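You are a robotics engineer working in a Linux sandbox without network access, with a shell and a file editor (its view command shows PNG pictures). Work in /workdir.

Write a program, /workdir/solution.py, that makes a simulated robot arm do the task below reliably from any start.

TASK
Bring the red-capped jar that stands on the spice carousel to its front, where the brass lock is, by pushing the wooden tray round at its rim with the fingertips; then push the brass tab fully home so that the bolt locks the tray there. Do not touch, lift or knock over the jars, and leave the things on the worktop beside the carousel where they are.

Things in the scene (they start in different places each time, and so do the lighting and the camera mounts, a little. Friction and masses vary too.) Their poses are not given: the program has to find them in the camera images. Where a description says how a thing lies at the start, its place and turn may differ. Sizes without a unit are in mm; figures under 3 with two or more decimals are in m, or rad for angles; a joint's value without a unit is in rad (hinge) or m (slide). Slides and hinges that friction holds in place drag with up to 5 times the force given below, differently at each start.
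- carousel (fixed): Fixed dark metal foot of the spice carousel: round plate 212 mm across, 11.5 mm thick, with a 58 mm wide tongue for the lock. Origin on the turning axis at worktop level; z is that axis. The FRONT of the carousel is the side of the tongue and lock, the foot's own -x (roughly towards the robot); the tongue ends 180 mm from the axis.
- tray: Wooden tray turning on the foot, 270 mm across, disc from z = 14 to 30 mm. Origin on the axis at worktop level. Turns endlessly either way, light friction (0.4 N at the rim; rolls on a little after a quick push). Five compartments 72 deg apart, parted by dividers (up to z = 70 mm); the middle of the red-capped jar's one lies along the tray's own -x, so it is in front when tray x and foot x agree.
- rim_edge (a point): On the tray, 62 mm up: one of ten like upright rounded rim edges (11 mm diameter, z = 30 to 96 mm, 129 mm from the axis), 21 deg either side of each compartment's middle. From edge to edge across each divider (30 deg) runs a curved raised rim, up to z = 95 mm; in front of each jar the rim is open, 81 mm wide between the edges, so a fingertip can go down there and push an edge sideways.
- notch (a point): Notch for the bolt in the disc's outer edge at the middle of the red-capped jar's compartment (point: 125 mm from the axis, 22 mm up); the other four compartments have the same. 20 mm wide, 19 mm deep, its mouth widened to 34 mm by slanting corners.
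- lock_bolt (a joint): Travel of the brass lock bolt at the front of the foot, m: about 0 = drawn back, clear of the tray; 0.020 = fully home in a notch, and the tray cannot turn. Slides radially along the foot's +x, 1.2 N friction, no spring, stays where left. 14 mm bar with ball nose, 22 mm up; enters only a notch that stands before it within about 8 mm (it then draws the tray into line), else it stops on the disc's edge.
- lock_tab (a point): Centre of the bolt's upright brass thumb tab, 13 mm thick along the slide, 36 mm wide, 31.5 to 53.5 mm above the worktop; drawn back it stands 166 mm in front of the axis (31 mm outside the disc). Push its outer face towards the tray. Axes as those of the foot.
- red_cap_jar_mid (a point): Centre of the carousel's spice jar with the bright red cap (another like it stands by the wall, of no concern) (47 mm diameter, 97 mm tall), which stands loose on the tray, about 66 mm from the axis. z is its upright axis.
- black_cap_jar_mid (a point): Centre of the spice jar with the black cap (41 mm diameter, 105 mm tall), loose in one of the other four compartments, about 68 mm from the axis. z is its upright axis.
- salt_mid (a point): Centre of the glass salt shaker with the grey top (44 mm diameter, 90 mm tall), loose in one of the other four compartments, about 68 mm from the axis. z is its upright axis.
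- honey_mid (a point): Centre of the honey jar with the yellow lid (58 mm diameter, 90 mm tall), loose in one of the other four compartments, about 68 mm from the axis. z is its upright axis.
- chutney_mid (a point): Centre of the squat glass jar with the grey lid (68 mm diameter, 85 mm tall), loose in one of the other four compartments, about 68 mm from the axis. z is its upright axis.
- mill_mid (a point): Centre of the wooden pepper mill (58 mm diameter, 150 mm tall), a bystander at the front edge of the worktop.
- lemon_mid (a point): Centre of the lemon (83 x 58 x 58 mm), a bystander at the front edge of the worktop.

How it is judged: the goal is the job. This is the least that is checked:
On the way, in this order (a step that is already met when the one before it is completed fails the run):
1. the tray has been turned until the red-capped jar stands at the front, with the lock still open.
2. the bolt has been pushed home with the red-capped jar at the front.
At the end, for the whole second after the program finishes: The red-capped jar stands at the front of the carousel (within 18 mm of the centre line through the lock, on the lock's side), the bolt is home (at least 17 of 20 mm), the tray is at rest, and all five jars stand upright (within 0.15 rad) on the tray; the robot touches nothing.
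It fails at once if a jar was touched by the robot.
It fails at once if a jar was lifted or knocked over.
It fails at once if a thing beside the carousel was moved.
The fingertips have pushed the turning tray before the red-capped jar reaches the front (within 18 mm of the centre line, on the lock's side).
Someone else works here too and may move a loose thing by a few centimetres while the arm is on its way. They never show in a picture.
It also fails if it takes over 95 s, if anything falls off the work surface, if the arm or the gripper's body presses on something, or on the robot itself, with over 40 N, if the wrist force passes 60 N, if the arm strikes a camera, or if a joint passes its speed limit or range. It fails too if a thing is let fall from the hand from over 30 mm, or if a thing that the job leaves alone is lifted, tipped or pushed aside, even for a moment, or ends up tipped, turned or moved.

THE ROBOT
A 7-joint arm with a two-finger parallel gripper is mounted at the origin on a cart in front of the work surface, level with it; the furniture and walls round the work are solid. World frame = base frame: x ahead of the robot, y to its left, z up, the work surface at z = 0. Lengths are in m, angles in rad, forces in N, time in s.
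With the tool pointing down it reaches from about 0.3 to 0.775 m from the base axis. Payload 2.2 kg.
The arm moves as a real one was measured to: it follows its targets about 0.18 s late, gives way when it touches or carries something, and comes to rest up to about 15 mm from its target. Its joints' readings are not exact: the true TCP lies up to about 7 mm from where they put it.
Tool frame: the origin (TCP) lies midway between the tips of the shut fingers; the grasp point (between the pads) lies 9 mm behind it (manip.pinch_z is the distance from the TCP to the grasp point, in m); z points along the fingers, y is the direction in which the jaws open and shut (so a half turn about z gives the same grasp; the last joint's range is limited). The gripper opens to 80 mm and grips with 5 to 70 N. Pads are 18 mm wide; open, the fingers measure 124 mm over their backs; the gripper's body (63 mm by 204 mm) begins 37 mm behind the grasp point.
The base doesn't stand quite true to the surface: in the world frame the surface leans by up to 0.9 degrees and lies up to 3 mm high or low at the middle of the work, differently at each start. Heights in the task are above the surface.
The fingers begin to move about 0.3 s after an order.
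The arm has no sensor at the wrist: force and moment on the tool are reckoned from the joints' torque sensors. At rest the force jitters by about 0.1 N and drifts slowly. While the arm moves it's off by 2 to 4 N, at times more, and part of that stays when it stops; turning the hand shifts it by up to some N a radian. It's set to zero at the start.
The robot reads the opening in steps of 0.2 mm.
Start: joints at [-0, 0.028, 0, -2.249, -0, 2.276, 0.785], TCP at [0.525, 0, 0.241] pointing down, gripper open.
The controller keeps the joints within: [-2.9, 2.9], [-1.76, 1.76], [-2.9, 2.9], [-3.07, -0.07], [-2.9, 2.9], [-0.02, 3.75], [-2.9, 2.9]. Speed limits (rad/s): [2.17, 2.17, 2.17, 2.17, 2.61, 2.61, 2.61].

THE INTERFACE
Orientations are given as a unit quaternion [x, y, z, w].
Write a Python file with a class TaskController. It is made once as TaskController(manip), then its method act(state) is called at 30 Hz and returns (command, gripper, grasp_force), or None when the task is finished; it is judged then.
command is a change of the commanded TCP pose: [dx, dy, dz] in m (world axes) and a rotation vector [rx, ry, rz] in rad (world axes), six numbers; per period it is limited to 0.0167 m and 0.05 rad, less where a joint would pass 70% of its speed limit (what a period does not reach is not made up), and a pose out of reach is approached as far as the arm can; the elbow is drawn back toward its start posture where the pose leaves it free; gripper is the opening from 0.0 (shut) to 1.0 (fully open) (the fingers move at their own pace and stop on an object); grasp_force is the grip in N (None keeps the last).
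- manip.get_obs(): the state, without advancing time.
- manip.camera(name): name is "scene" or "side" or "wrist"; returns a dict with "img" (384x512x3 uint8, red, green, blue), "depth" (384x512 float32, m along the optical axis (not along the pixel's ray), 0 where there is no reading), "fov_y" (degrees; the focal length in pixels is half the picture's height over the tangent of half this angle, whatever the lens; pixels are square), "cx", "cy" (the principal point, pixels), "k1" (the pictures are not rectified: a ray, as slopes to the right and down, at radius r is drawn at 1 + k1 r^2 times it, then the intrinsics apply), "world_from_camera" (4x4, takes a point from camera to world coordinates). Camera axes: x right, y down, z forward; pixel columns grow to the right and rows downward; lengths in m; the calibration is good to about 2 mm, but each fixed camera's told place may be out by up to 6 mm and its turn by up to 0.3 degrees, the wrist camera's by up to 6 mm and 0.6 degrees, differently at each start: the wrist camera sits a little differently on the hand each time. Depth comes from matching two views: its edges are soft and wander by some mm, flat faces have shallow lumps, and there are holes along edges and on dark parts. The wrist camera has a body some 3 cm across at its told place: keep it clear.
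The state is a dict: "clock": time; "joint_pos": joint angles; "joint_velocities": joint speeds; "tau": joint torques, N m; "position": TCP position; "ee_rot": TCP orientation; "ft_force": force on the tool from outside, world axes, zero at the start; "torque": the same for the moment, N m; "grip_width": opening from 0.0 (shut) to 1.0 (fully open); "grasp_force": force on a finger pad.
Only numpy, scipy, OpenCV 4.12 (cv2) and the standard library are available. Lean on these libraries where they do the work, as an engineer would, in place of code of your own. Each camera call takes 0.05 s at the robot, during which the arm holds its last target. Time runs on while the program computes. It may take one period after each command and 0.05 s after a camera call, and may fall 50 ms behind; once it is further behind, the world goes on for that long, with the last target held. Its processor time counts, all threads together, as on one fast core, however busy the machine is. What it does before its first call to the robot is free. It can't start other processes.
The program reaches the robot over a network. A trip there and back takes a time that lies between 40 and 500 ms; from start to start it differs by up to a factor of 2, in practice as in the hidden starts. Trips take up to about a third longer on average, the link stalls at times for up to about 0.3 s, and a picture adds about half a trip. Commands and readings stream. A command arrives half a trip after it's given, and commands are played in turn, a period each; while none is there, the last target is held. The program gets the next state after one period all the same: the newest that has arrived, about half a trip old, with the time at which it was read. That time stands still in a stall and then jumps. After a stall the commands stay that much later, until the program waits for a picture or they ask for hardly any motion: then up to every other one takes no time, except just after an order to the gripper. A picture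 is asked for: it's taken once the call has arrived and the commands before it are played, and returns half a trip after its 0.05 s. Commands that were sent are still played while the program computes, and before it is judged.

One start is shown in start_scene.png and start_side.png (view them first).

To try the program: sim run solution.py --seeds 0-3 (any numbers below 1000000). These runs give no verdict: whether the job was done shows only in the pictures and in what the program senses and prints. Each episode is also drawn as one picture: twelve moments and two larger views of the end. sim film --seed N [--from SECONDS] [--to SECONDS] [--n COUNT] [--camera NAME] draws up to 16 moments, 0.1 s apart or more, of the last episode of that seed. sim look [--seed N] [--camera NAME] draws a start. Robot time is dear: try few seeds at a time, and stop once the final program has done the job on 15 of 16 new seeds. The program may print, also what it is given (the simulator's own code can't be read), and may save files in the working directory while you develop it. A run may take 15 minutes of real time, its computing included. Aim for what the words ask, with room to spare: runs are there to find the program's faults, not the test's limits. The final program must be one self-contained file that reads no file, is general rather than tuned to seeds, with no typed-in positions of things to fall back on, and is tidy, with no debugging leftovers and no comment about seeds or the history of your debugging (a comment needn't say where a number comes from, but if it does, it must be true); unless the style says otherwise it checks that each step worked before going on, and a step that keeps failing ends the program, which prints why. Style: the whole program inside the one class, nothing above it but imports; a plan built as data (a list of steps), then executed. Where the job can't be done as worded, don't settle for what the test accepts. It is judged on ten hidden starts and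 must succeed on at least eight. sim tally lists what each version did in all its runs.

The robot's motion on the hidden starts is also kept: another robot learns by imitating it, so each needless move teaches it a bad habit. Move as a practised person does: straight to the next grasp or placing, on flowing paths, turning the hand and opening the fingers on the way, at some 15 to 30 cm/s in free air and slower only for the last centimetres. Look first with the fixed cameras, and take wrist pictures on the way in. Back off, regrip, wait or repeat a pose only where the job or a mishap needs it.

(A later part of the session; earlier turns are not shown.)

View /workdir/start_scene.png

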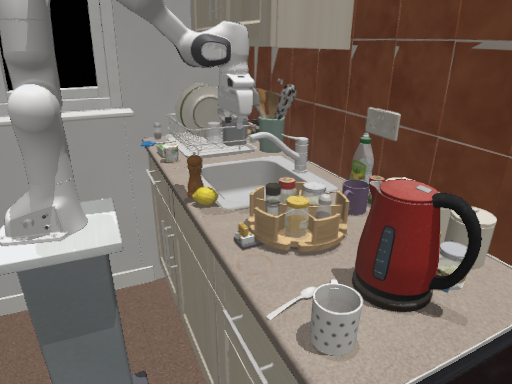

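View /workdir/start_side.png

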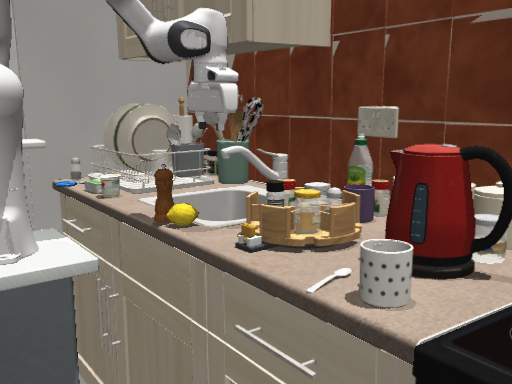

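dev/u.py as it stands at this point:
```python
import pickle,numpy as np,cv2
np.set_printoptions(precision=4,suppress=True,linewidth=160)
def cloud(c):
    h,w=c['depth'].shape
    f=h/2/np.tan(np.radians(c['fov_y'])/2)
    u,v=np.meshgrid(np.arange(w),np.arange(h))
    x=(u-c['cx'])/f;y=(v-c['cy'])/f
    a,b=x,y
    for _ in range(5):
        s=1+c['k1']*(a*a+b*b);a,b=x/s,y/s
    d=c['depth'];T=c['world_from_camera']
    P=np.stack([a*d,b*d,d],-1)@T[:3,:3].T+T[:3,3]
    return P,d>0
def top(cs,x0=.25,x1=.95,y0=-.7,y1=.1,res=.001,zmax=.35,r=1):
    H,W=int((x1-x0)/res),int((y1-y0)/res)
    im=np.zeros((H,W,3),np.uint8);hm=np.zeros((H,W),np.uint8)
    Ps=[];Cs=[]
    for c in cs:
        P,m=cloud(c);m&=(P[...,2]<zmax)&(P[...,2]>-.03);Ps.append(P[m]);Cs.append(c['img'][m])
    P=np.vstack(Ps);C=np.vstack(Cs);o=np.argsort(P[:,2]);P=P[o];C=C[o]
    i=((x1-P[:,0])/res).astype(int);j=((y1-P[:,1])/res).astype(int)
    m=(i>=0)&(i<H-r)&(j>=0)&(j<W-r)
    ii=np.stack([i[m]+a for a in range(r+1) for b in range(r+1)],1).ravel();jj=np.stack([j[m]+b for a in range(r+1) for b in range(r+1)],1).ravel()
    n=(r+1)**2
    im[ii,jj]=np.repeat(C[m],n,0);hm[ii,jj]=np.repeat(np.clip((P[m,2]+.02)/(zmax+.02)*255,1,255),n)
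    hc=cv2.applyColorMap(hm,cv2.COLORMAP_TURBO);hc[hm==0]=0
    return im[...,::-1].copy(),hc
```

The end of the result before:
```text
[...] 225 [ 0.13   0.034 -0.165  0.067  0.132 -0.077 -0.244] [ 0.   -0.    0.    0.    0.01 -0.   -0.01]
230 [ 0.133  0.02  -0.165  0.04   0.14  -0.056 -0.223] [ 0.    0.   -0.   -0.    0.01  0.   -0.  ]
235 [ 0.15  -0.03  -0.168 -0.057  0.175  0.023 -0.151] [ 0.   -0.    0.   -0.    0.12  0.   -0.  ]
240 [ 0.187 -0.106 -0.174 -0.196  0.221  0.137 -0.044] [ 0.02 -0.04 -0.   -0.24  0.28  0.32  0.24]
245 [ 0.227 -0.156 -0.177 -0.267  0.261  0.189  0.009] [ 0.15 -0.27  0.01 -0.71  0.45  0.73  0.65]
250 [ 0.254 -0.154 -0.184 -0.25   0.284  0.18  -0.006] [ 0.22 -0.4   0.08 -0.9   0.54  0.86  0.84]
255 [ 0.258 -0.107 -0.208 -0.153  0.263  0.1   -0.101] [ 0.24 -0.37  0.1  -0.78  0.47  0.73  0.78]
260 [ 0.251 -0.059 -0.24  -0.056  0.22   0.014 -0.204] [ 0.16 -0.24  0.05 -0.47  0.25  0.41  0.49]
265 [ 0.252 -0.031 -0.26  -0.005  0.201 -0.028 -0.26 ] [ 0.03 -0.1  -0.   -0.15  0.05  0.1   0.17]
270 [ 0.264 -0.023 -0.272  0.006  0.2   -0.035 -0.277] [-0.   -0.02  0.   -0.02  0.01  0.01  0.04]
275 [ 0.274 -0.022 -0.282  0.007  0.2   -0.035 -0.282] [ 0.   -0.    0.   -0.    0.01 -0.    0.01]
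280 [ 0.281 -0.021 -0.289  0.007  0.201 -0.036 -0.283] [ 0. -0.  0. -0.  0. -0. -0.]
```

```bash
cd /workdir; cat > solution.py <<'E'
import cv2
import numpy as np
from scipy.ndimage import convolve1d
from scipy.optimize import least_squares
from scipy.spatial import cKDTree
from scipy.spatial.transform import Rotation


class TaskController:
    """Turns the spice carousel until the red-capped jar is in front, then bolts it.

    The shut fingertips go down into a gap of the rim and push a rim edge round, in one
    or more strokes; then they push the brass tab home. Every step ends with a wrist
    picture, which checks that step and aims the next.

    Azimuths are measured about the carousel's axis, in world axes. A pose is
    (x, y, z, yaw, tilt): at yaw = azimuth - pi the wrist camera faces the axis, and a
    positive tilt leans the hand outward, away from the jars.
    """

    # Carousel (m, rad); heights are above the worktop.
    SECTOR = np.radians(72)
    EDGE_ANGLE = np.radians(21)
    EDGE_RADIUS = 0.0055
    RIM_R, RIM_Z = 0.129, 0.095
    DISC_R, DISC_Z = 0.135, 0.030
    DIVIDER_Z = 0.070
    JAR_R = 0.066
    TAB_OPEN_R, TAB_HOME_R, TAB_Z = 0.166, 0.146, 0.0535
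    TAB_HALF_THICK, TAB_HALF_WIDE = 0.0065, 0.018

    # Shut fingertips, in the tool frame.
    TIP_HALF_X, TIP_HALF_Y, PAD_LENGTH = 0.009, 0.0135, 0.0176

    # Working poses of the TCP as (radius, height, tilt).
    OVERVIEW = (0.110, 0.240, np.radians(22))
    OVER_RIM = (0.131, 0.120, np.radians(12))
    IN_RIM = (0.128, 0.080, np.radians(12))
    LOCK_VIEW = (0.185, 0.150, np.radians(22))
    AT_TAB = (0.193, 0.043, np.radians(22))
    LEAD = np.radians(5)            # the fingertips go down this far short of the edge
    ALIGNED = 0.005 / DISC_R        # largest angle between notch and bolt for bolting
    HOME_FORCE = 12.0
    MAX_FAILURES = 4

    # Motion.
    DT = 1 / 30
    FAST, SWEEP, SLOW, CREEP = 0.26, 0.135, 0.09, 0.035
    TURN_RATE = 1.05
    LAG = (8, 15)                   # periods by which the readings trail the commands
    TRIM_GAIN = 2.0
    # Arm: link table (a, d, sin alpha) and the angle by which friction holds each joint back.
    LINKS = ((0, 0.333, 0), (0, 0, -1), (0, 0.316, 1), (0.0825, 0, 1),
             (-0.0825, 0.384, -1), (0, 0, 1), (0.088, 0, 1))
    JOINT_DRAG = np.zeros(7)

    def __init__(self, manip):
        self.manip = manip
        self.state = None
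        self.script = self.run()
        self.centre = None          # the axis at worktop level
        self.red = None             # azimuth of the middle of the red-capped jar's compartment
        self.front = None           # azimuth of the lock
        self.tab_r = None
        self.arc = None             # range of azimuths in which the hand can work
        self.mount = None           # the wrist camera's told pose in the tool frame
        self.mount_shift = None     # correction to its place
        self.rays = {}

    def act(self, state):
        self.state = state
        command = next(self.script, None)
        return None if command is None else (command, 0.0, 20.0)

    # ------------------------------------------------------------------ plan

    def run(self):
        """Survey, then execute the plan; a step that fails its check leads to a new plan."""
        self.start_tracking()
        try:
            self.survey()
            plan = self.make_plan(approach=True)
            failures = 0
            while plan:
                step = plan.pop(0)
                problem = yield from step["do"](**step["with"])
                if problem:
                    print(f"{step['name']}: {problem}")
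                    failures += 1
                    if failures >= self.MAX_FAILURES:
                        raise RuntimeError(f"'{step['name']}' keeps failing: {problem}")
                    plan = self.make_plan(approach=step["name"] == "approach" and self.mount_shift is None)
            print("Done: the red-capped jar is in front and the bolt is home.")
        except RuntimeError as error:
            print(f"Giving up: {error}")

    def make_plan(self, approach):
        """The list of steps that leads from the present estimates to the locked tray."""
        strokes = [] if abs(self.wrap(self.front - self.red)) < self.ALIGNED else self.choose_strokes()
        plan = []
        if approach:
            plan.append({"name": "approach", "do": self.approach,
                         "with": {"stroke": strokes[0] if strokes else None}})
        for stroke, following in zip(strokes, strokes[1:] + [None]):
            plan.append({"name": "turn the tray", "do": self.turn,
                         "with": {"stroke": stroke, "following": following}})
        plan.append({"name": "push the tab", "do": self.bolt, "with": {}})
        return plan

    def choose_strokes(self):
        """The strokes with the least travel that bring the red-capped jar to the front.

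        A stroke pushes in the direction `sense`, with the fingertips at `offset` from the
        red compartment, until that compartment is `short` of the front.
        """
        contact = self.EDGE_ANGLE - (self.EDGE_RADIUS + self.TIP_HALF_Y) / self.RIM_R
        here = self.pose[3] + np.pi
        least = np.radians(15)
        options = []
        for sense in (1, -1):
            # Angles below are multiplied by `sense`, so that pushing increases them.
            low, high = sorted(sense * self.arc)
            low += self.LEAD
            total = sense * (self.front - self.red) % (2 * np.pi)
            first = low + (sense * self.red + contact - low) % self.SECTOR
            for begin in np.arange(first, high, self.SECTOR):
                for count in range(1, 5):
                    end = begin + total - (count - 1) * self.SECTOR
                    earliest = max(begin + least, low + self.SECTOR)
                    latest = min(high, end + self.SECTOR - least)
                    if end > high or (count > 1 and earliest > latest):
                        continue
                    stops = [(earliest + latest) / 2] * (count - 1) + [end]
                    strokes = [{"sense": sense,
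                                "offset": self.wrap(sense * (begin - i * self.SECTOR) - self.red),
                                "short": begin + total - i * self.SECTOR - stop}
                               for i, stop in enumerate(stops)]
                    travel = (abs(sense * begin - here) + total + (count - 1) * 2 * self.SECTOR
                              + abs(sense * end - self.front))
                    options.append((travel, strokes))
        if not options:
            raise RuntimeError("there is no room for the hand along the rim")
        return min(options, key=lambda option: option[0])[1]

    def entry(self, stroke, red):
        """Azimuth at which the fingertips go down for a stroke, with the tray at `red`."""
        return self.near(red + stroke["offset"] - stroke["sense"] * self.LEAD, self.arc.mean())

    # ----------------------------------------------------------------- steps
    # Each step yields commands and returns None, or what went wrong.

    def approach(self, stroke):
        """Fly in over the first gap and measure the carousel from above."""
        azimuth = self.entry(stroke, self.red) if stroke else self.front
        yield from self.follow([(self.polar(azimuth, *self.OVERVIEW), self.FAST)])
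        expected = self.red
        self.look(overview=True)
        if abs(self.wrap(self.red - expected)) > np.radians(8):
            return "the tray does not stand as the fixed cameras saw it"

    def turn(self, stroke, following):
        """Push one rim edge round, lift out, and go on to the next gap or to the lock."""
        sense = stroke["sense"]
        goal = self.front - sense * stroke["short"]
        entry = self.entry(stroke, self.red)
        touch = entry + sense * self.LEAD
        end = touch + self.wrap(goal - self.red + sense * np.pi / 2 * -1) + sense * np.pi / 2
        ease = sense * min(np.radians(4), abs(end - touch) / 2)
        yield from self.follow(
            self.swing(entry, self.OVER_RIM, self.FAST)
            + [(self.polar(entry, *self.IN_RIM), self.SLOW)]
            + self.sweep(entry, touch + ease / 2, 2 * self.CREEP)
            + self.sweep(touch + ease / 2, end - ease, self.SWEEP)
            + self.sweep(end - ease, end, self.SLOW if following else self.CREEP))
        if not following:
            yield from self.settle(lambda: sense * self.wrap(end - self.azimuth()) < 0.001 / self.RIM_R)
        self.red = goal
        clear = end - sense * self.LEAD / 2
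        path = [(self.polar(clear, *self.OVER_RIM), self.FAST)]
        if following:
            path += self.swing(self.entry(following, goal), self.OVER_RIM, self.FAST, path[0][0])
        else:
            path += self.swing(self.front, self.LOCK_VIEW, self.FAST, path[0][0])
        yield from self.follow(path)
        self.look(lock=not following)
        miss = self.wrap(self.red - (goal if following else self.front))
        if abs(miss) > (np.radians(8) if following else self.ALIGNED):
            return f"the tray stopped {np.degrees(miss):.1f} degrees from its goal"

    def bolt(self):
        """Push the tab until it stops, withdraw, and see that the bolt is home."""
        radius, height, tilt = self.AT_TAB
        reach = self.TAB_HALF_THICK + self.TIP_HALF_X * np.cos(tilt)
        inward = -np.array([np.cos(self.front), np.sin(self.front), 0])
        yield from self.follow(
            self.swing(self.front, (radius, self.LOCK_VIEW[1] - 0.03, tilt), self.FAST)
            + [(self.polar(self.front, radius, height + 0.025, tilt), self.FAST),
               (self.polar(self.front, radius, height, tilt), self.SLOW)])
        idle = self.state["ft_force"]

        def stopped():
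            return (idle - self.state["ft_force"]) @ inward > self.HOME_FORCE

        home = self.polar(self.front, self.TAB_HOME_R + reach - 0.012, height, tilt)
        yield from self.follow([(home, self.CREEP)], until=stopped, free=inward)
        yield from self.follow([(self.polar(self.front, radius - 0.012, height + 0.008, tilt), self.SLOW),
                                (self.polar(self.front, *self.LOCK_VIEW), self.FAST)])
        self.look(lock=True)
        if self.tab_r > self.TAB_HOME_R + 0.003:
            return f"the bolt is {1000 * (self.tab_r - self.TAB_HOME_R):.0f} mm short of home"

    # ---------------------------------------------------------------- motion

    def polar(self, azimuth, radius, height, tilt):
        x, y, z = self.centre + [radius * np.cos(azimuth), radius * np.sin(azimuth), height]
        return np.array([x, y, z, azimuth - np.pi, tilt])

    def azimuth(self):
        x, y, _ = self.state["position"] - self.centre
        return np.arctan2(y, x)

    def sweep(self, begin, end, speed):
        """Waypoints along the rim, with the fingertips down in a gap."""
        return [(self.polar(a, *self.IN_RIM), speed) for a in np.linspace(begin, end, 30)[1:]]

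    def swing(self, azimuth, place, speed, start=None):
        """Waypoints round the axis, from a pose that faces it to `place` at `azimuth`."""
        start = self.pose if start is None else start
        x, y, z = start[:3] - self.centre
        begin = [start[3] + np.pi, np.hypot(x, y), z, start[4]]
        return [(self.polar(*p), speed) for p in np.linspace(begin, [azimuth, *place], 20)[1:]]

    def start_tracking(self):
        self.sent = self.state["position"].copy(), Rotation.from_quat(self.state["ee_rot"])
        self.pose = np.r_[self.sent[0], 0.0, 0.0]
        self.trail = [self.sent[0]] * self.LAG[1]
        self.trim = np.zeros(3)
        self.drag = np.zeros(7)

    def follow(self, waypoints, until=None, free=None):
        """Move through (pose, speed) waypoints, rounding off corners and changes of speed."""
        poses = np.array([self.pose] + [pose for pose, _ in waypoints])
        moves = np.diff(poses, axis=0)
        spans = np.maximum(np.linalg.norm(moves[:, :3], axis=1) / [speed for _, speed in waypoints],
                           np.linalg.norm(moves[:, 3:], axis=1) / self.TURN_RATE)
        times = np.r_[0, np.cumsum(spans + 1e-6)]
        window = np.hanning(13)[1:-1]
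        ticks = self.DT * np.arange(-4, np.ceil(times[-1] / self.DT) + 6)
        track = np.column_stack([np.interp(ticks, times, column) for column in poses.T])
        for pose in convolve1d(track, window / window.sum(), axis=0, mode="nearest"):
            if until and until():
                return
            yield self.command(pose, free)

    def settle(self, arrived):
        """Hold the pose until the arm has caught up with it."""
        for _ in range(45):
            if arrived():
                return
            yield self.command(self.pose)

    def command(self, pose, free=None):
        """The command towards `pose`, offset against joint friction and the remaining error.

        No error is made up along the direction `free`.
        """
        rotation = self.orientation(pose)
        twist = np.r_[pose[:3] - self.pose[:3], (rotation * self.orientation(self.pose).inv()).as_rotvec()]
        jacobian = self.jacobian()
        self.drag = np.clip(self.drag + np.linalg.pinv(jacobian) @ twist / 0.005, -1, 1)
        ahead = jacobian @ (self.JOINT_DRAG * self.drag)

        # The delay varies, so the error is taken from the nearest of the poses that may be due.
        due = np.linspace(self.trail[0], self.trail[self.LAG[1] - self.LAG[0]], 2)
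        due = np.array(self.trail[:self.LAG[1] - self.LAG[0] + 1])
        due = np.linspace(due[:-1], due[1:], 8).reshape(-1, 3)
        errors = due - self.state["position"]
        error = errors[np.argmin(np.linalg.norm(errors, axis=1))]
        if free is not None:
            error = error - (error @ free) * free
        self.trim = np.clip(self.trim + self.TRIM_GAIN * self.DT * error, -0.02, 0.02)

        target = pose[:3] + ahead[:3] + self.trim, Rotation.from_rotvec(ahead[3:]) * rotation
        command = np.r_[target[0] - self.sent[0], (target[1] * self.sent[1].inv()).as_rotvec()]
        self.sent, self.pose, self.trail = target, pose, self.trail[1:] + [pose[:3]]
        return command

    @staticmethod
    def orientation(pose):
        return Rotation.from_euler("ZYX", [pose[3], -pose[4], np.pi])

    def jacobian(self):
        frame, axes, origins = np.eye(4), [], []
        for (a, d, sa), q in zip(self.LINKS, self.state["joint_pos"]):
            ca, c, s = 1 - abs(sa), np.cos(q), np.sin(q)
            frame = frame @ [[c, -s, 0, a], [s * ca, c * ca, -sa, -d * sa],
                             [s * sa, c * sa, ca, d * ca], [0, 0, 0, 1]]
            axes.append(frame[:3, 2])
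            origins.append(frame[:3, 3])
        return np.hstack([np.cross(axes, self.state["position"] - np.array(origins)), axes]).T

    # ------------------------------------------------------------ perception

    def picture(self, name):
        """A camera's points in its own frame, their HSV colours, and the camera's pose."""
        shot = self.manip.camera(name)
        depth = shot["depth"]
        if name not in self.rays:
            rows, columns = depth.shape
            focal = rows / 2 / np.tan(np.radians(shot["fov_y"]) / 2)
            v, u = np.mgrid[:rows, :columns].astype(np.float32)
            x, y = (u - np.float32(shot["cx"])) / np.float32(focal), (v - np.float32(shot["cy"])) / np.float32(focal)
            drawn, scale = x * x + y * y, 1
            for _ in range(3):
                scale = 1 + np.float32(shot["k1"]) * drawn / scale ** 2
            self.rays[name] = np.dstack([x / scale, y / scale, np.ones_like(x)]).reshape(-1, 3)
        depth = depth.ravel()
        seen = np.flatnonzero(depth)
        colours = cv2.cvtColor(shot["img"], cv2.COLOR_RGB2HSV).reshape(-1, 3).take(seen, axis=0)
        return (self.rays[name].take(seen, axis=0) * depth[seen, None], colours,
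                np.array(shot["world_from_camera"]))

    @staticmethod
    def transform(pose, points):
        return cv2.transform(points[None], pose[:3])[0]

    @staticmethod
    def is_wood(colours):
        """Wood or brass."""
        return (colours[:, 0] >= 11) & (colours[:, 0] <= 26) & (colours[:, 1] > 80) & (colours[:, 2] > 35)

    @staticmethod
    def is_red(colours):
        return ((colours[:, 0] <= 7) | (colours[:, 0] >= 172)) & (colours[:, 1] > 90) & (colours[:, 2] > 40)

    def survey(self):
        """Rough estimates of everything from the fixed cameras, and the room for the hand."""
        tool = np.eye(4)
        tool[:3, 3], tool[:3, :3] = self.sent[0], self.sent[1].as_matrix()
        self.mount = np.linalg.inv(tool) @ self.manip.camera("wrist")["world_from_camera"]
        clouds = []
        for name in ("scene", "side"):
            points, colours, camera = self.picture(name)
            points = self.transform(camera, points)
            keep = ((points[:, 0] > 0.25) & (points[:, 0] < 1.0) & (np.abs(points[:, 1]) < 0.8)
                    & (points[:, 2] > -0.02) & (points[:, 2] < 0.22))
            clouds.append((points[keep], colours[keep]))
        points, colours = map(np.vstack, zip(*clouds))
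        wood = self.is_wood(colours)

        # The axis is where a ring of the rim's size covers the most wood.
        rim = points[wood & (points[:, 2] > 0.025) & (points[:, 2] < self.RIM_Z)]
        cell = 0.004
        xs, ys = np.arange(0.25, 1.0, cell), np.arange(-0.8, 0.8, cell)
        counts = np.minimum(np.histogram2d(rim[:, 0], rim[:, 1], (xs, ys))[0], 4)
        distance = cell * np.hypot(*np.mgrid[-45:46, -45:46])
        ring = (np.abs(distance - self.RIM_R) < 0.006) + 0.3 * (distance < self.DISC_R)
        votes = cv2.filter2D(counts, -1, ring, borderType=cv2.BORDER_CONSTANT)
        i, j = np.unravel_index(votes.argmax(), votes.shape)
        if votes[i, j] < 200:
            raise RuntimeError("the carousel is not in sight")
        self.centre = np.array([xs[i] + cell / 2, ys[j] + cell / 2, 0.0])
        radius, azimuth, height = self.cylindrical(points)
        self.centre[2] = np.median(height[(radius > 0.16) & (radius < 0.25) & (height < 0.02)])
        height -= self.centre[2]

        walls = wood & (np.abs(radius - self.RIM_R) < 0.012) & (height > 0.05) & (height < self.RIM_Z)
        self.red = np.angle(-np.exp(5j * azimuth[walls]).sum()) / 5
        self.fit_tray(points[wood & (radius < 0.145) & (height > 0.045) & (height < self.RIM_Z)])
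        if not self.find_red(points, colours, 8):
            raise RuntimeError("the red-capped jar is not in sight")

        radius, azimuth, height = self.cylindrical(points)
        towards_base = np.arctan2(-self.centre[1], -self.centre[0]) % (2 * np.pi)
        azimuth = self.near(azimuth, towards_base)
        brass = azimuth[wood & (np.abs(radius - self.TAB_OPEN_R) < 0.015) & (height > 0.02) & (height < 0.06)
                        & (np.abs(azimuth - towards_base) < np.pi / 2)]
        if len(brass) < 10:
            raise RuntimeError("the lock is not in sight")
        self.front = self.densest(brass, self.TAB_HALF_WIDE / self.TAB_OPEN_R)
        self.arc = self.free_arc(points[(radius > 0.16) & (radius < 0.35) & (height > 0.09)], towards_base)

    def free_arc(self, things, towards_base):
        """The range of azimuths round the front in which the hand clears `things` and can reach."""
        cells, counts = np.unique(np.round(things / 0.01), axis=0, return_counts=True)
        things = cells[counts >= 4] * 0.01
        margin = 0.025

        def blocked(azimuth):
            pose = self.polar(azimuth, *self.IN_RIM)
            x, y, z = self.orientation(pose).inv().apply(things - pose[:3]).T
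            body = (np.abs(x) < 0.032 + margin) & (np.abs(y) < 0.102 + margin) & (z < margin - 0.046)
            wrist = (np.hypot(x, y) < 0.055 + margin) & (z < margin - 0.11)
            return (body | wrist).any()

        limits = []
        for bound in (max(towards_base - np.radians(90), np.radians(72)), towards_base + np.radians(90)):
            azimuths = np.linspace(self.front, bound, 25)
            limits.append(next((a for a, b in zip(azimuths, azimuths[1:]) if blocked(b)), bound))
        return np.array(limits)

    def look(self, overview=False, lock=False):
        """Update the estimates from a wrist picture."""
        points, colours, camera = self.picture("wrist")
        if self.mount_shift is None:
            self.calibrate(points[points[:, 2] < 0.125])
        camera[:3, 3] += camera[:3, :3] @ self.mount[:3, :3].T @ self.mount_shift
        points = self.transform(camera, points[::2])
        colours = colours[::2]
        wood = points[self.is_wood(colours)]
        radius, _, height = self.cylindrical(wood)
        disc = height[(radius < self.DISC_R) & (np.abs(height - self.DISC_Z) < 0.02)]
        if len(disc) < 300:
            raise RuntimeError("the tray is not in the wrist picture")
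        rise = self.densest(disc, 0.003) - self.DISC_Z
        self.centre[2] += rise
        height -= rise
        rim = (np.abs(radius - self.RIM_R) < 0.02) & (np.abs(height - self.RIM_Z) < 0.005)
        dividers = (radius < 0.11) & (np.abs(height - self.DIVIDER_Z) < 0.004)
        self.fit_tray(wood[rim | dividers])
        if overview:
            self.find_red(points, colours, 100)
        if (overview or lock) and not self.find_tab(wood) and lock:
            raise RuntimeError("the tab is not in the wrist picture")

    def calibrate(self, points):
        """Find the error in the wrist camera's place from where it sees the shut fingertips."""
        x, y, z = self.transform(self.mount, points).T
        pads = (np.abs(y) < 0.02) & (z > -0.013) & (z < -0.006) & (np.abs(x - self.TIP_HALF_X) < 0.01)
        if pads.sum() < 100:
            raise RuntimeError("the shut fingertips are not in the wrist picture")
        face = np.median(x[pads])
        middle = np.mean(np.percentile(y[pads & (np.abs(x - face) < 0.0015)], [5, 95]))
        ledge = (np.abs(y - middle) < 0.005) & (x < face - 0.003) & (np.abs(z + self.PAD_LENGTH) < 0.008)
        self.mount_shift = np.array([self.TIP_HALF_X - face, -middle, -self.PAD_LENGTH - np.median(z[ledge])])

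    def fit_tray(self, points):
        """Refine the axis and the tray's angle on points of the rim and the dividers."""
        if len(points) < 50:
            raise RuntimeError("too little of the tray's rim is in sight")
        points = points[::1 + len(points) // 1500, :2].astype(float)
        half = self.SECTOR / 2

        def distances(guess):
            x, y = (points - guess[:2]).T
            radius = np.hypot(x, y)
            off = np.abs((np.arctan2(y, x) - guess[2]) % self.SECTOR - half)    # angle from a divider
            to_rim = np.hypot(radius - self.RIM_R, radius * np.maximum(off - half + self.EDGE_ANGLE, 0))
            return np.where(radius > 0.113, to_rim, radius * np.sin(off))

        fit = least_squares(distances, [*self.centre[:2], self.red], loss="cauchy", f_scale=0.005,
                            x_scale=[1, 1, 1 / self.RIM_R], xtol=1e-4, max_nfev=25)
        if np.median(fit.fun) > 0.008:
            raise RuntimeError("what is in sight does not match the tray")
        self.centre[:2], self.red = fit.x[:2], fit.x[2]

    def find_red(self, points, colours, least):
        """Pick the compartment with the red cap; False if fewer than `least` points show it."""
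        cap = points[self.is_red(colours)] - self.centre
        cap = cap[(cap[:, 2] > 0.10) & (cap[:, 2] < 0.135), :2]
        middles = self.red + self.SECTOR * np.arange(5)
        places = self.JAR_R * np.column_stack([np.cos(middles), np.sin(middles)])
        counts = (np.linalg.norm(cap[:, None] - places, axis=2) < 0.035).sum(axis=0)
        if counts.max() < least:
            return False
        self.red = middles[counts.argmax()]
        return True

    def find_tab(self, brass):
        """Measure the azimuth and radius of the tab from its top; False if that is not in sight."""
        radius, azimuth, height = self.cylindrical(brass)
        side = radius * np.sin(azimuth - self.front)
        top = ((np.abs(height - self.TAB_Z) < 0.005) & (radius > 0.137) & (radius < 0.18)
               & (np.abs(self.wrap(azimuth - self.front)) < np.radians(20)))
        if top.sum() < 60:
            return False
        top &= np.abs(side - self.densest(side[top], self.TAB_HALF_WIDE)) < self.TAB_HALF_WIDE + 0.005
        top &= np.abs(radius - self.densest(radius[top], self.TAB_HALF_THICK)) < self.TAB_HALF_THICK + 0.003
        left, right = np.percentile(self.near(azimuth[top], self.front), [3, 97])
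        if (right - left) * np.median(radius[top]) < 1.5 * self.TAB_HALF_WIDE:
            return False
        self.front = (left + right) / 2
        self.tab_r = np.mean(np.percentile(radius[top] * np.cos(azimuth[top] - self.front), [10, 90]))
        return True

    def cylindrical(self, points):
        """Radius, azimuth and height of points about the carousel's axis."""
        x, y, z = (points - self.centre).T
        return np.hypot(x, y), np.arctan2(y, x), z

    @staticmethod
    def densest(values, reach):
        """The middle of the largest cluster among `values`, of half width `reach`."""
        values = np.sort(values)
        ends = np.searchsorted(values, values + 2 * reach)
        best = np.argmax(ends - np.arange(len(values)))
        return np.median(values[best:ends[best]])

    @staticmethod
    def wrap(angle):
        return (angle + np.pi) % (2 * np.pi) - np.pi

    def near(self, angle, reference):
        """The same direction as `angle`, within half a turn of `reference`."""
        return reference + self.wrap(angle - reference)
E
cat > dev/off.py <<'E'
import sys,time;sys.path.insert(0,'.')
from u import *
from solution import TaskController as TC
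class M:
    def camera(s,n): return s.p[n]
def show(t,l): print('  ',l,(t.centre*1e3).round(1),'red %.1f front %.1f'%(np.degrees(t.red)%360,np.degrees(t.front)),'tab',t.tab_r and round(t.tab_r*1e3,1))
for k in range(6):
    d=pickle.load(open(f'data/cap{k}.pkl','rb'));m=M();m.p=d;t=TC(m);t.state=d['st'];t.start_tracking();t0=time.process_time();t.survey();show(t,'survey %.3f'%(time.process_time()-t0));print(np.degrees(t.arc),[(s['sense'],round(np.degrees(s['offset'])),round(np.degrees(s['short']))) for s in t.choose_strokes()])
for k in range(4):
    d=pickle.load(open(f'data/w{k}.pkl','rb'));m=M();m.p={p['name']:p for p in d['pics'][:3]};t=TC(m);t.state=d['log'][0][2];t.start_tracking();t.survey();print(k);show(t,'survey')
    for p in d['pics'][3:]:
        m.p['wrist']=p;t0=time.process_time();t.mount_shift=None;t.tab_r=None
        try:t.look(overview=True)
        except RuntimeError as e: print(e)
        show(t,'look %.3f %s'%(time.process_time()-t0,(t.mount_shift*1e3).round(1)))
E
OMP_NUM_THREADS=1 python dev/off.py
```

```text
   survey 0.095 [ 584.6 -314.6   -8.1] red 254.8 front 173.5 tab None
[ 72.     236.0295] [(-1, -85, 0)]
   survey 0.086 [ 541.6 -337.2    2.7] red 35.1 front 152.5 tab None
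[ 72.     238.0898] [(1, 85, 0)]
   survey 0.085 [ 555.7 -254.6   -0.6] red 337.4 front 185.1 tab None
[ 72.     245.3858] [(-1, -157, 90), (-1, -85, 0)]
   survey 0.122 [ 559.4 -246.8   -3. ] red 210.9 front 156.0 tab None
[ 72.     246.1898] [(-1, -13, 0)]
   survey 0.082 [ 561.  -302.1    3.1] red 243.9 front 154.0 tab None
[ 72.     241.6957] [(-1, -13, 0)]
   survey 0.096 [ 548.4 -339.    -3.9] red 215.9 front 161.7 tab None
[ 72.     238.2761] [(-1, -13, 0)]
0
   survey [ 541.6 -337.2    2.7] red 35.1 front 152.5 tab None
   look 0.032 [ 3.2 -2.2  1.5] [ 551.1 -333.9    8.2] red 36.4 front 152.0 tab 160.9
   look 0.020 [ 3.2 -2.1  1.5] [ 551.  -334.     8.2] red 36.5 front 151.9 tab 160.9
   look 0.024 [ 3.2 -2.4  1.5] [ 551.2 -332.9    7.2] red 36.4 front 151.5 tab 161.6
   look 0.025 [ 3.2 -2.4  1.5] [ 546.4 -336.2    4.2] red 35.4 front 152.2 tab 163.0
   look 0.031 [ 3.2 -2.5  1.5] [ 547.6 -331.5    6.1] red 36.2 front 152.3 tab 163.1
1
   survey [ 584.6 -314.6   -8.1] red 254.8 front 173.5 tab None
   look 0.039 [-0.  -0.7  1.7] [ 589.1 -318.5    3.2] red 256.4 front 173.5 tab None
   look 0.029 [-0.  -0.8  1.7] [ 589.2 -318.7    3.2] red 256.5 front 171.8 tab 161.4
   look 0.020 [-0.  -0.8  1.8] [ 589.1 -317.7    2.5] red 256.2 front 171.8 tab None
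   look 0.022 [-0.  -0.8  1.7] [ 585.1 -319.9   -0.8] red 255.7 front 171.5 tab 163.1
   look 0.021 [ 0.  -0.7  1.7] [ 586.9 -314.8    0.7] red 256.4 front 171.8 tab 163.1
2
   survey [ 555.7 -254.6   -0.6] red 337.4 front 185.1 tab None
   look 0.027 [ 3.3  3.7 -0.3] [ 561.  -254.1    3.4] red 338.7 front 184.4 tab 164.4
   look 0.020 [ 3.3  3.8 -0.3] [ 560.8 -254.1    3.4] red 338.8 front 184.4 tab 163.8
   look 0.019 [ 3.3  3.8 -0.3] [ 561.6 -252.6    3.1] red 339.3 front 184.4 tab None
   look 0.025 [ 3.3  3.7 -0.3] [ 557.3 -254.6    2.6] red 338.7 front 184.3 tab 164.3
   look 0.032 [ 3.2  3.7 -0.3] [ 559.5 -249.9    4.4] red 339.6 front 184.5 tab 164.6
3
   survey [ 559.4 -246.8   -3. ] red 210.9 front 156.0 tab None
   look 0.024 [ 5.2 -1.  -1.2] [ 565.9 -260.3    3.5] red 209.9 front 156.0 tab None
   look 0.019 [ 5.2 -0.9 -1.2] [ 565.5 -260.     3.5] red 210.0 front 154.4 tab 162.1
   look 0.021 [ 5.2 -1.1 -1.3] [ 565.1 -258.1    3.1] red 210.3 front 154.0 tab 162.3
   look 0.021 [ 5.2 -1.1 -1.2] [ 563.2 -260.7    1.2] red 209.9 front 154.7 tab 162.5
   look 0.026 [ 5.2 -1.  -1.2] [ 564.1 -257.6    3.1] red 210.0 front 154.3 tab 163.1
```

```bash
cd /workdir; cat > dev/off2.py <<'E'
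import sys,time;sys.path.insert(0,'.')
from u import *
from solution import TaskController as TC
class M:
    def camera(s,n): return s.p[n]
rows=[]
for k in (0,2):
    d=pickle.load(open(f'data/w{k}.pkl','rb'));m=M();m.p={p['name']:p for p in d['pics'][:3]};t=TC(m);t.state=d['log'][0][2];t.start_tracking();t.survey()
    row=[]
    for p in [d['pics'][i] for i in(4,5,7)]:
        m.p['wrist']=p;t.look(overview=True)
        T=p['world_from_camera'].copy();T[:3,3]+=T[:3,:3]@t.mount[:3,:3].T@t.mount_shift
        q=dict(p);q['world_from_camera']=T;P,ok=cloud(q);r,a,h=t.cylindrical(P[ok])
        print([ (round(np.median(h[s])*1e3,1)) for s in ((r>.15)&(r<.2)&(h<.008)&(h>-.01),(r<.008),(abs(r-.129)<.002)&(h>.085))])
        im=cv2.resize(p['img'][...,::-1],None,fx=2,fy=2,interpolation=cv2.INTER_CUBIC)
        f=192/np.tan(np.radians(p['fov_y'])/2)
        def dot(X,col):
            X=(np.array(X)-T[:3,3])@T[:3,:3];x=X[:2]/X[2];x=x*(1+p['k1']*x@x);u=(x*f+[p['cx'],p['cy']])*2+.5
            if abs(u).max()<3000:cv2.circle(im,tuple(u.round().astype(int)),2,col,-1)
        for j in range(5):
            for s in(-1,1): dot(t.polar(t.red+j*t.SECTOR+s*t.EDGE_ANGLE,.129,.096,0)[:3],(0,0,255))
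            for rr in (.116,.125,.135):dot(t.polar(t.red+j*t.SECTOR,rr,.03,0)[:3],(255,0,0))
            for rr in (0,.05,.1):dot(t.polar(t.red+(j+.5)*t.SECTOR,rr,.07,0)[:3],(255,0,0))
        for aa in np.arange(0,6.28,.1):dot(t.polar(aa,.135,.03,0)[:3],(0,200,0))
        e=np.array([np.cos(t.front),np.sin(t.front),0]);n=np.array([-e[1],e[0],0])
        for rr in(.1595,.1725):
            for s in(-1,1):dot(t.centre+rr*e+s*.018*n+[0,0,.0535],(0,0,255))
        for s in(-1,1):dot(t.centre+.18*e+s*.029*n+[0,0,.0115],(255,0,255))
        row.append(im)
    rows.append(np.vstack([row[0],row[2]]))
cv2.imwrite('a.png',np.hstack(rows))
E
python dev/off2.py
```

View /workdir/a.png

```text
[np.float64(0.5), np.float64(79.9), np.float64(93.4)]
[np.float64(-0.0), np.float64(79.4), np.float64(172.1)]
[np.float64(0.0), np.float64(nan), np.float64(94.5)]
[np.float64(-0.1), np.float64(80.6), np.float64(93.9)]
[np.float64(-0.3), np.float64(81.3), np.float64(95.7)]
[np.float64(0.4), np.float64(nan), np.float64(95.3)]
numpy/_core/fromnumeric.py:3860: RuntimeWarning: Mean of empty slice.
  return _methods._mean(a, axis=axis, dtype=dtype,
numpy/_core/_methods.py:144: RuntimeWarning: invalid value encountered in scalar divide
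  ret = ret.dtype.type(ret / rcount)
```

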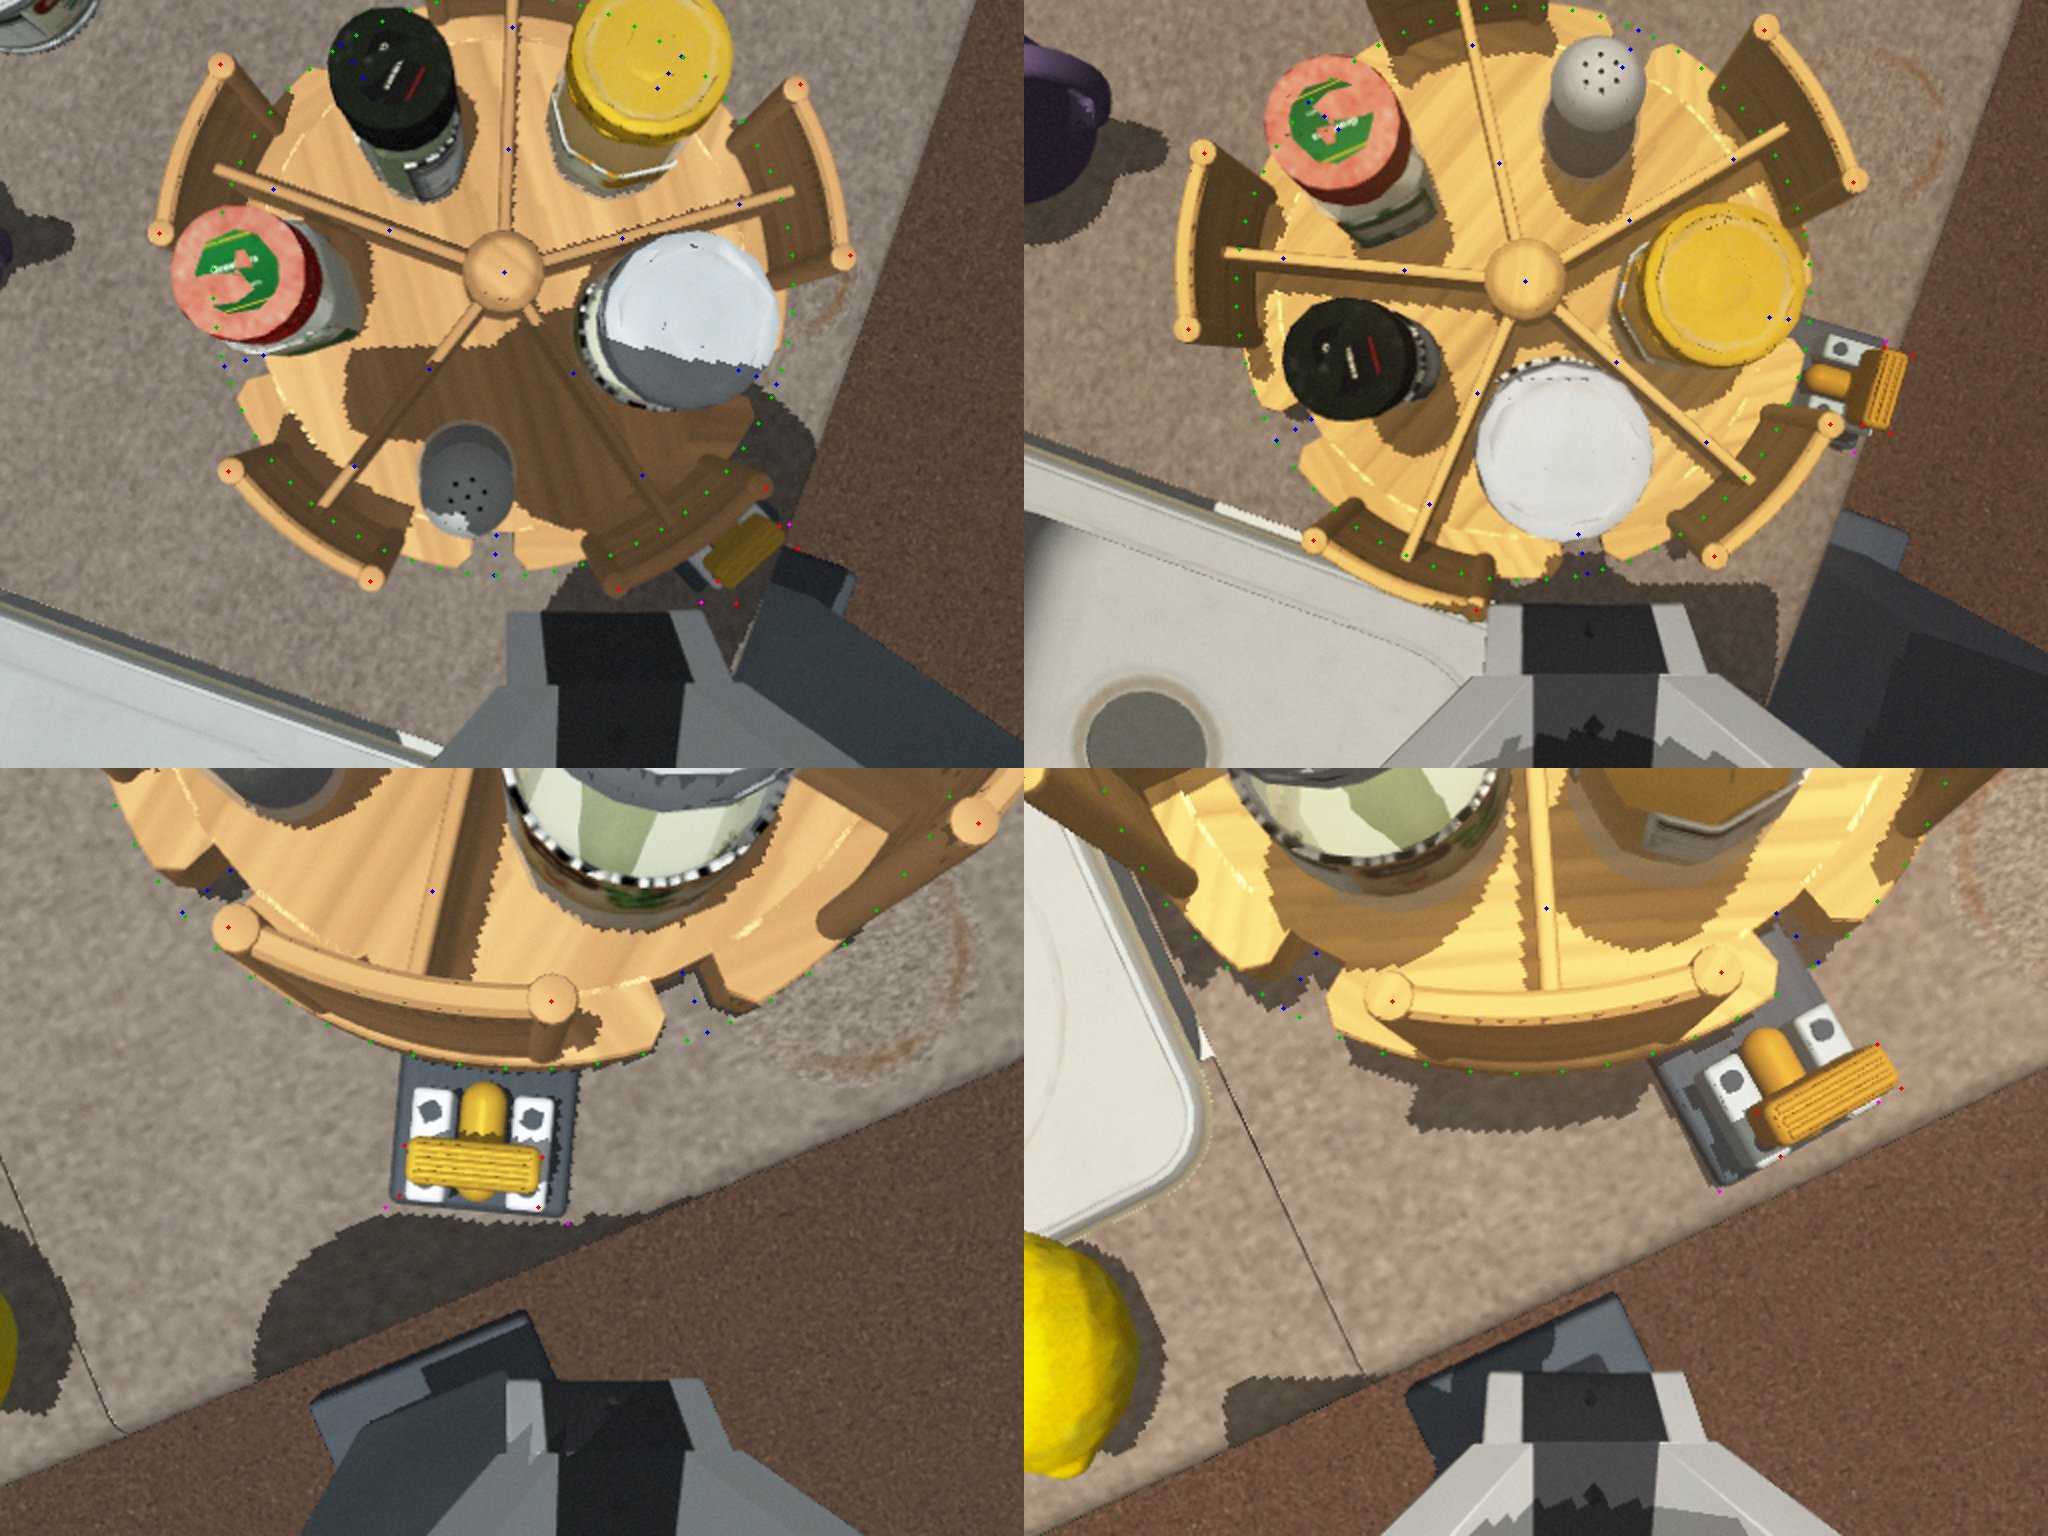

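```bash
cd /workdir; python - <<'E'
s=open('solution.py').read()
s=s.replace("self.wrap(goal - self.red + sense * np.pi / 2 * -1) + sense * np.pi / 2","self.near(goal - self.red, sense * np.pi / 2)")
s=s.replace("        due = np.linspace(self.trail[0], self.trail[self.LAG[1] - self.LAG[0]], 2)\n","").replace("from scipy.spatial import cKDTree\n","")
open('solution.py','w').write(s)
E
cat > dev/tail.py <<'E'

import pickle, os, time
Base=TaskController
class Cam:
    def __init__(s,m,o): s.m=m;s.o=o
    def camera(s,n):
        c=s.m.camera(n);s.o.pics.append(dict(c,name=n,i=len(s.o.log)));return c
class TaskController(Base):
    def __init__(s,m):
        s.log=[];s.pics=[];s.looks=[];super().__init__(Cam(m,s))
    def act(s,st):
        r=super().act(st)
        if r is None:
            name='%s_%d_%d'%('TAG',s.pics[1]['world_from_camera'][0,3]*1e4,s.pics[1]['world_from_camera'][2,3]*1e4)
            print(name);pickle.dump(dict(log=s.log,pics=s.pics,looks=s.looks),open('/workdir/data/%s.pkl'%name,'wb'))
        else: s.log.append(dict(st=st,pose=s.pose.copy(),p=s.sent[0].copy(),q=s.sent[1].as_quat(),trim=s.trim.copy(),drag=s.drag.copy(),c=s.centre.copy()))
        return r
    def show(s,l):
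        print('%.1f'%s.state['clock'],l,(s.centre*1e3).round(1),'red %.1f front %.1f'%(np.degrees(s.red)%360,np.degrees(s.front)),'tab',s.tab_r and round(s.tab_r*1e3,1))
    def survey(s):
        super().survey();s.show('survey');print(' arc',np.degrees(s.arc).round())
    def calibrate(s,p):
        super().calibrate(p);print(' shift',(s.mount_shift*1e3).round(1))
    def choose_strokes(s):
        r=super().choose_strokes();print(' strokes',[(x['sense'],round(np.degrees(s.entry(x,s.red))),round(np.degrees(x['short']))) for x in r]);return r
    def look(s,*a,**k):
        r=super().look(*a,**k);s.show('look');s.looks.append((len(s.log),s.centre.copy(),s.red,s.front));return r
E
cat > dev/go.sh <<'E'
cd /workdir; (cat solution.py; sed "s/TAG/$1/" dev/tail.py) > dev/logged.py; sim run dev/logged.py --seeds $2
E
bash dev/go.sh A 0-2
```

```text
seed 0: ran (18.95 s)
  peaks (forces smoothed over 0.04 s; joint_speed as a share of its limit): {'wrist_N': 18.81, 'joint_speed': 0.7}
  printed:
    0.0 survey [ 541.9 -337.2    2.9] red 34.7 front 151.9 tab None
     arc [ 72. 238.]
     strokes [(1, 114, 0)]
     shift [ 3.2 -2.3  1.5]
    1.9 look [ 552.  -331.9    8.2] red 36.7 front 151.9 tab 162.5
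    8.3 look [ 548.1 -333.     6.6] red 123.6 front 151.9 tab 163.2
    turn the tray: the tray stopped -28.3 degrees from its goal
     strokes [(1, 131, 0)]
    11.3 look [ 547.9 -332.     6. ] red 122.4 front 151.8 tab 162.1
    turn the tray: the tray stopped -29.4 degrees from its goal
     strokes [(1, 130, 0)]
    14.4 look [ 547.  -332.     5.7] red 122.4 front 152.1 tab 163.0
    turn the tray: the tray stopped -29.7 degrees from its goal
     strokes [(1, 130, 0)]
    17.4 look [ 545.7 -332.9    4.8] red 122.6 front 152.1 tab 163.2
    turn the tray: the tray stopped -29.5 degrees from its goal
    Giving up: 'turn the tray' keeps failing: the tray stopped -29.5 degrees from its goal
    A_1385_4347
seed 1: ran (29.07 s, 0.05 s of it while the program computed)
  peaks (forces smoothed over 0.04 s; joint_speed as a share of its limit): {'wrist_N': 2.97, 'joint_speed': 0.69}
  printed:
    0.0 survey [ 555.8 -254.6   -1.1] red 337.9 front 185.3 tab None
     arc [ 72. 245.]
     strokes [(-1, 186, 90), (-1, 258, 0)]
     shift [ 3.3  3.8 -0.3]
    1.9 look [ 556.8 -255.8    2. ] red 338.6 front 184.1 tab 161.7
    6.4 look [ 557.9 -253.5    3. ] red 279.5 front 184.1 tab 161.7
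    12.1 look [ 559.4 -250.6    3.4] red 182.6 front 184.4 tab 165.2
    16.0 look [ 558.8 -252.2    3.2] red 182.5 front 184.5 tab 165.5
    push the tab: the bolt is 19 mm short of home
    19.8 look [ 558.4 -252.9    3. ] red 182.3 front 184.4 tab 165.0
    push the tab: the bolt is 19 mm short of home
    23.7 look [ 558.1 -253.     3. ] red 182.4 front 184.4 tab 164.4
    push the tab: the bolt is 18 mm short of home
    27.4 look [ 558.1 -252.9    3. ] red 182.3 front 185.2 tab 164.1
    push the tab: the bolt is 18 mm short of home
    Giving up: 'push the tab' keeps failing: the bolt is 18 mm short of home
    A_1601_4477
seed 2: ran (23.82 s)
  peaks (forces smoothed over 0.04 s; joint_speed as a share of its limit): {'wrist_N': 4.17, 'joint_speed': 0.7}
  printed:
    0.0 survey [ 559.4 -247.4   -4. ] red 211.0 front 154.9 tab None
     arc [ 72. 246.]
     strokes [(-1, 203, 0)]
     shift [ 5.2 -1.  -1.3]
    2.0 look [ 5.616e+02 -2.634e+02  4.000e-01] red 209.3 front 154.7 tab 162.8
    6.7 look [ 565.2 -255.5    2.5] red 155.5 front 154.6 tab 163.5
    10.7 look [ 564.8 -255.3    2.6] red 155.5 front 154.4 tab 163.3
    push the tab: the bolt is 17 mm short of home
    14.5 look [ 565.1 -256.1    3. ] red 155.6 front 154.5 tab 163.2
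    push the tab: the bolt is 17 mm short of home
    18.3 look [ 564.7 -257.1    3.2] red 155.5 front 154.2 tab 162.9
    push the tab: the bolt is 17 mm short of home
    22.2 look [ 564.7 -257.5    3.3] red 155.4 front 154.1 tab 163.0
    push the tab: the bolt is 17 mm short of home
    Giving up: 'push the tab' keeps failing: the bolt is 17 mm short of home
    A_1326_4369
seed 0 drawn, picture: /workdir/pics/film_13_0.png
seed 1 drawn, picture: /workdir/pics/film_13_1.png
seed 2 drawn, picture: /workdir/pics/film_13_2.png
3 run
```

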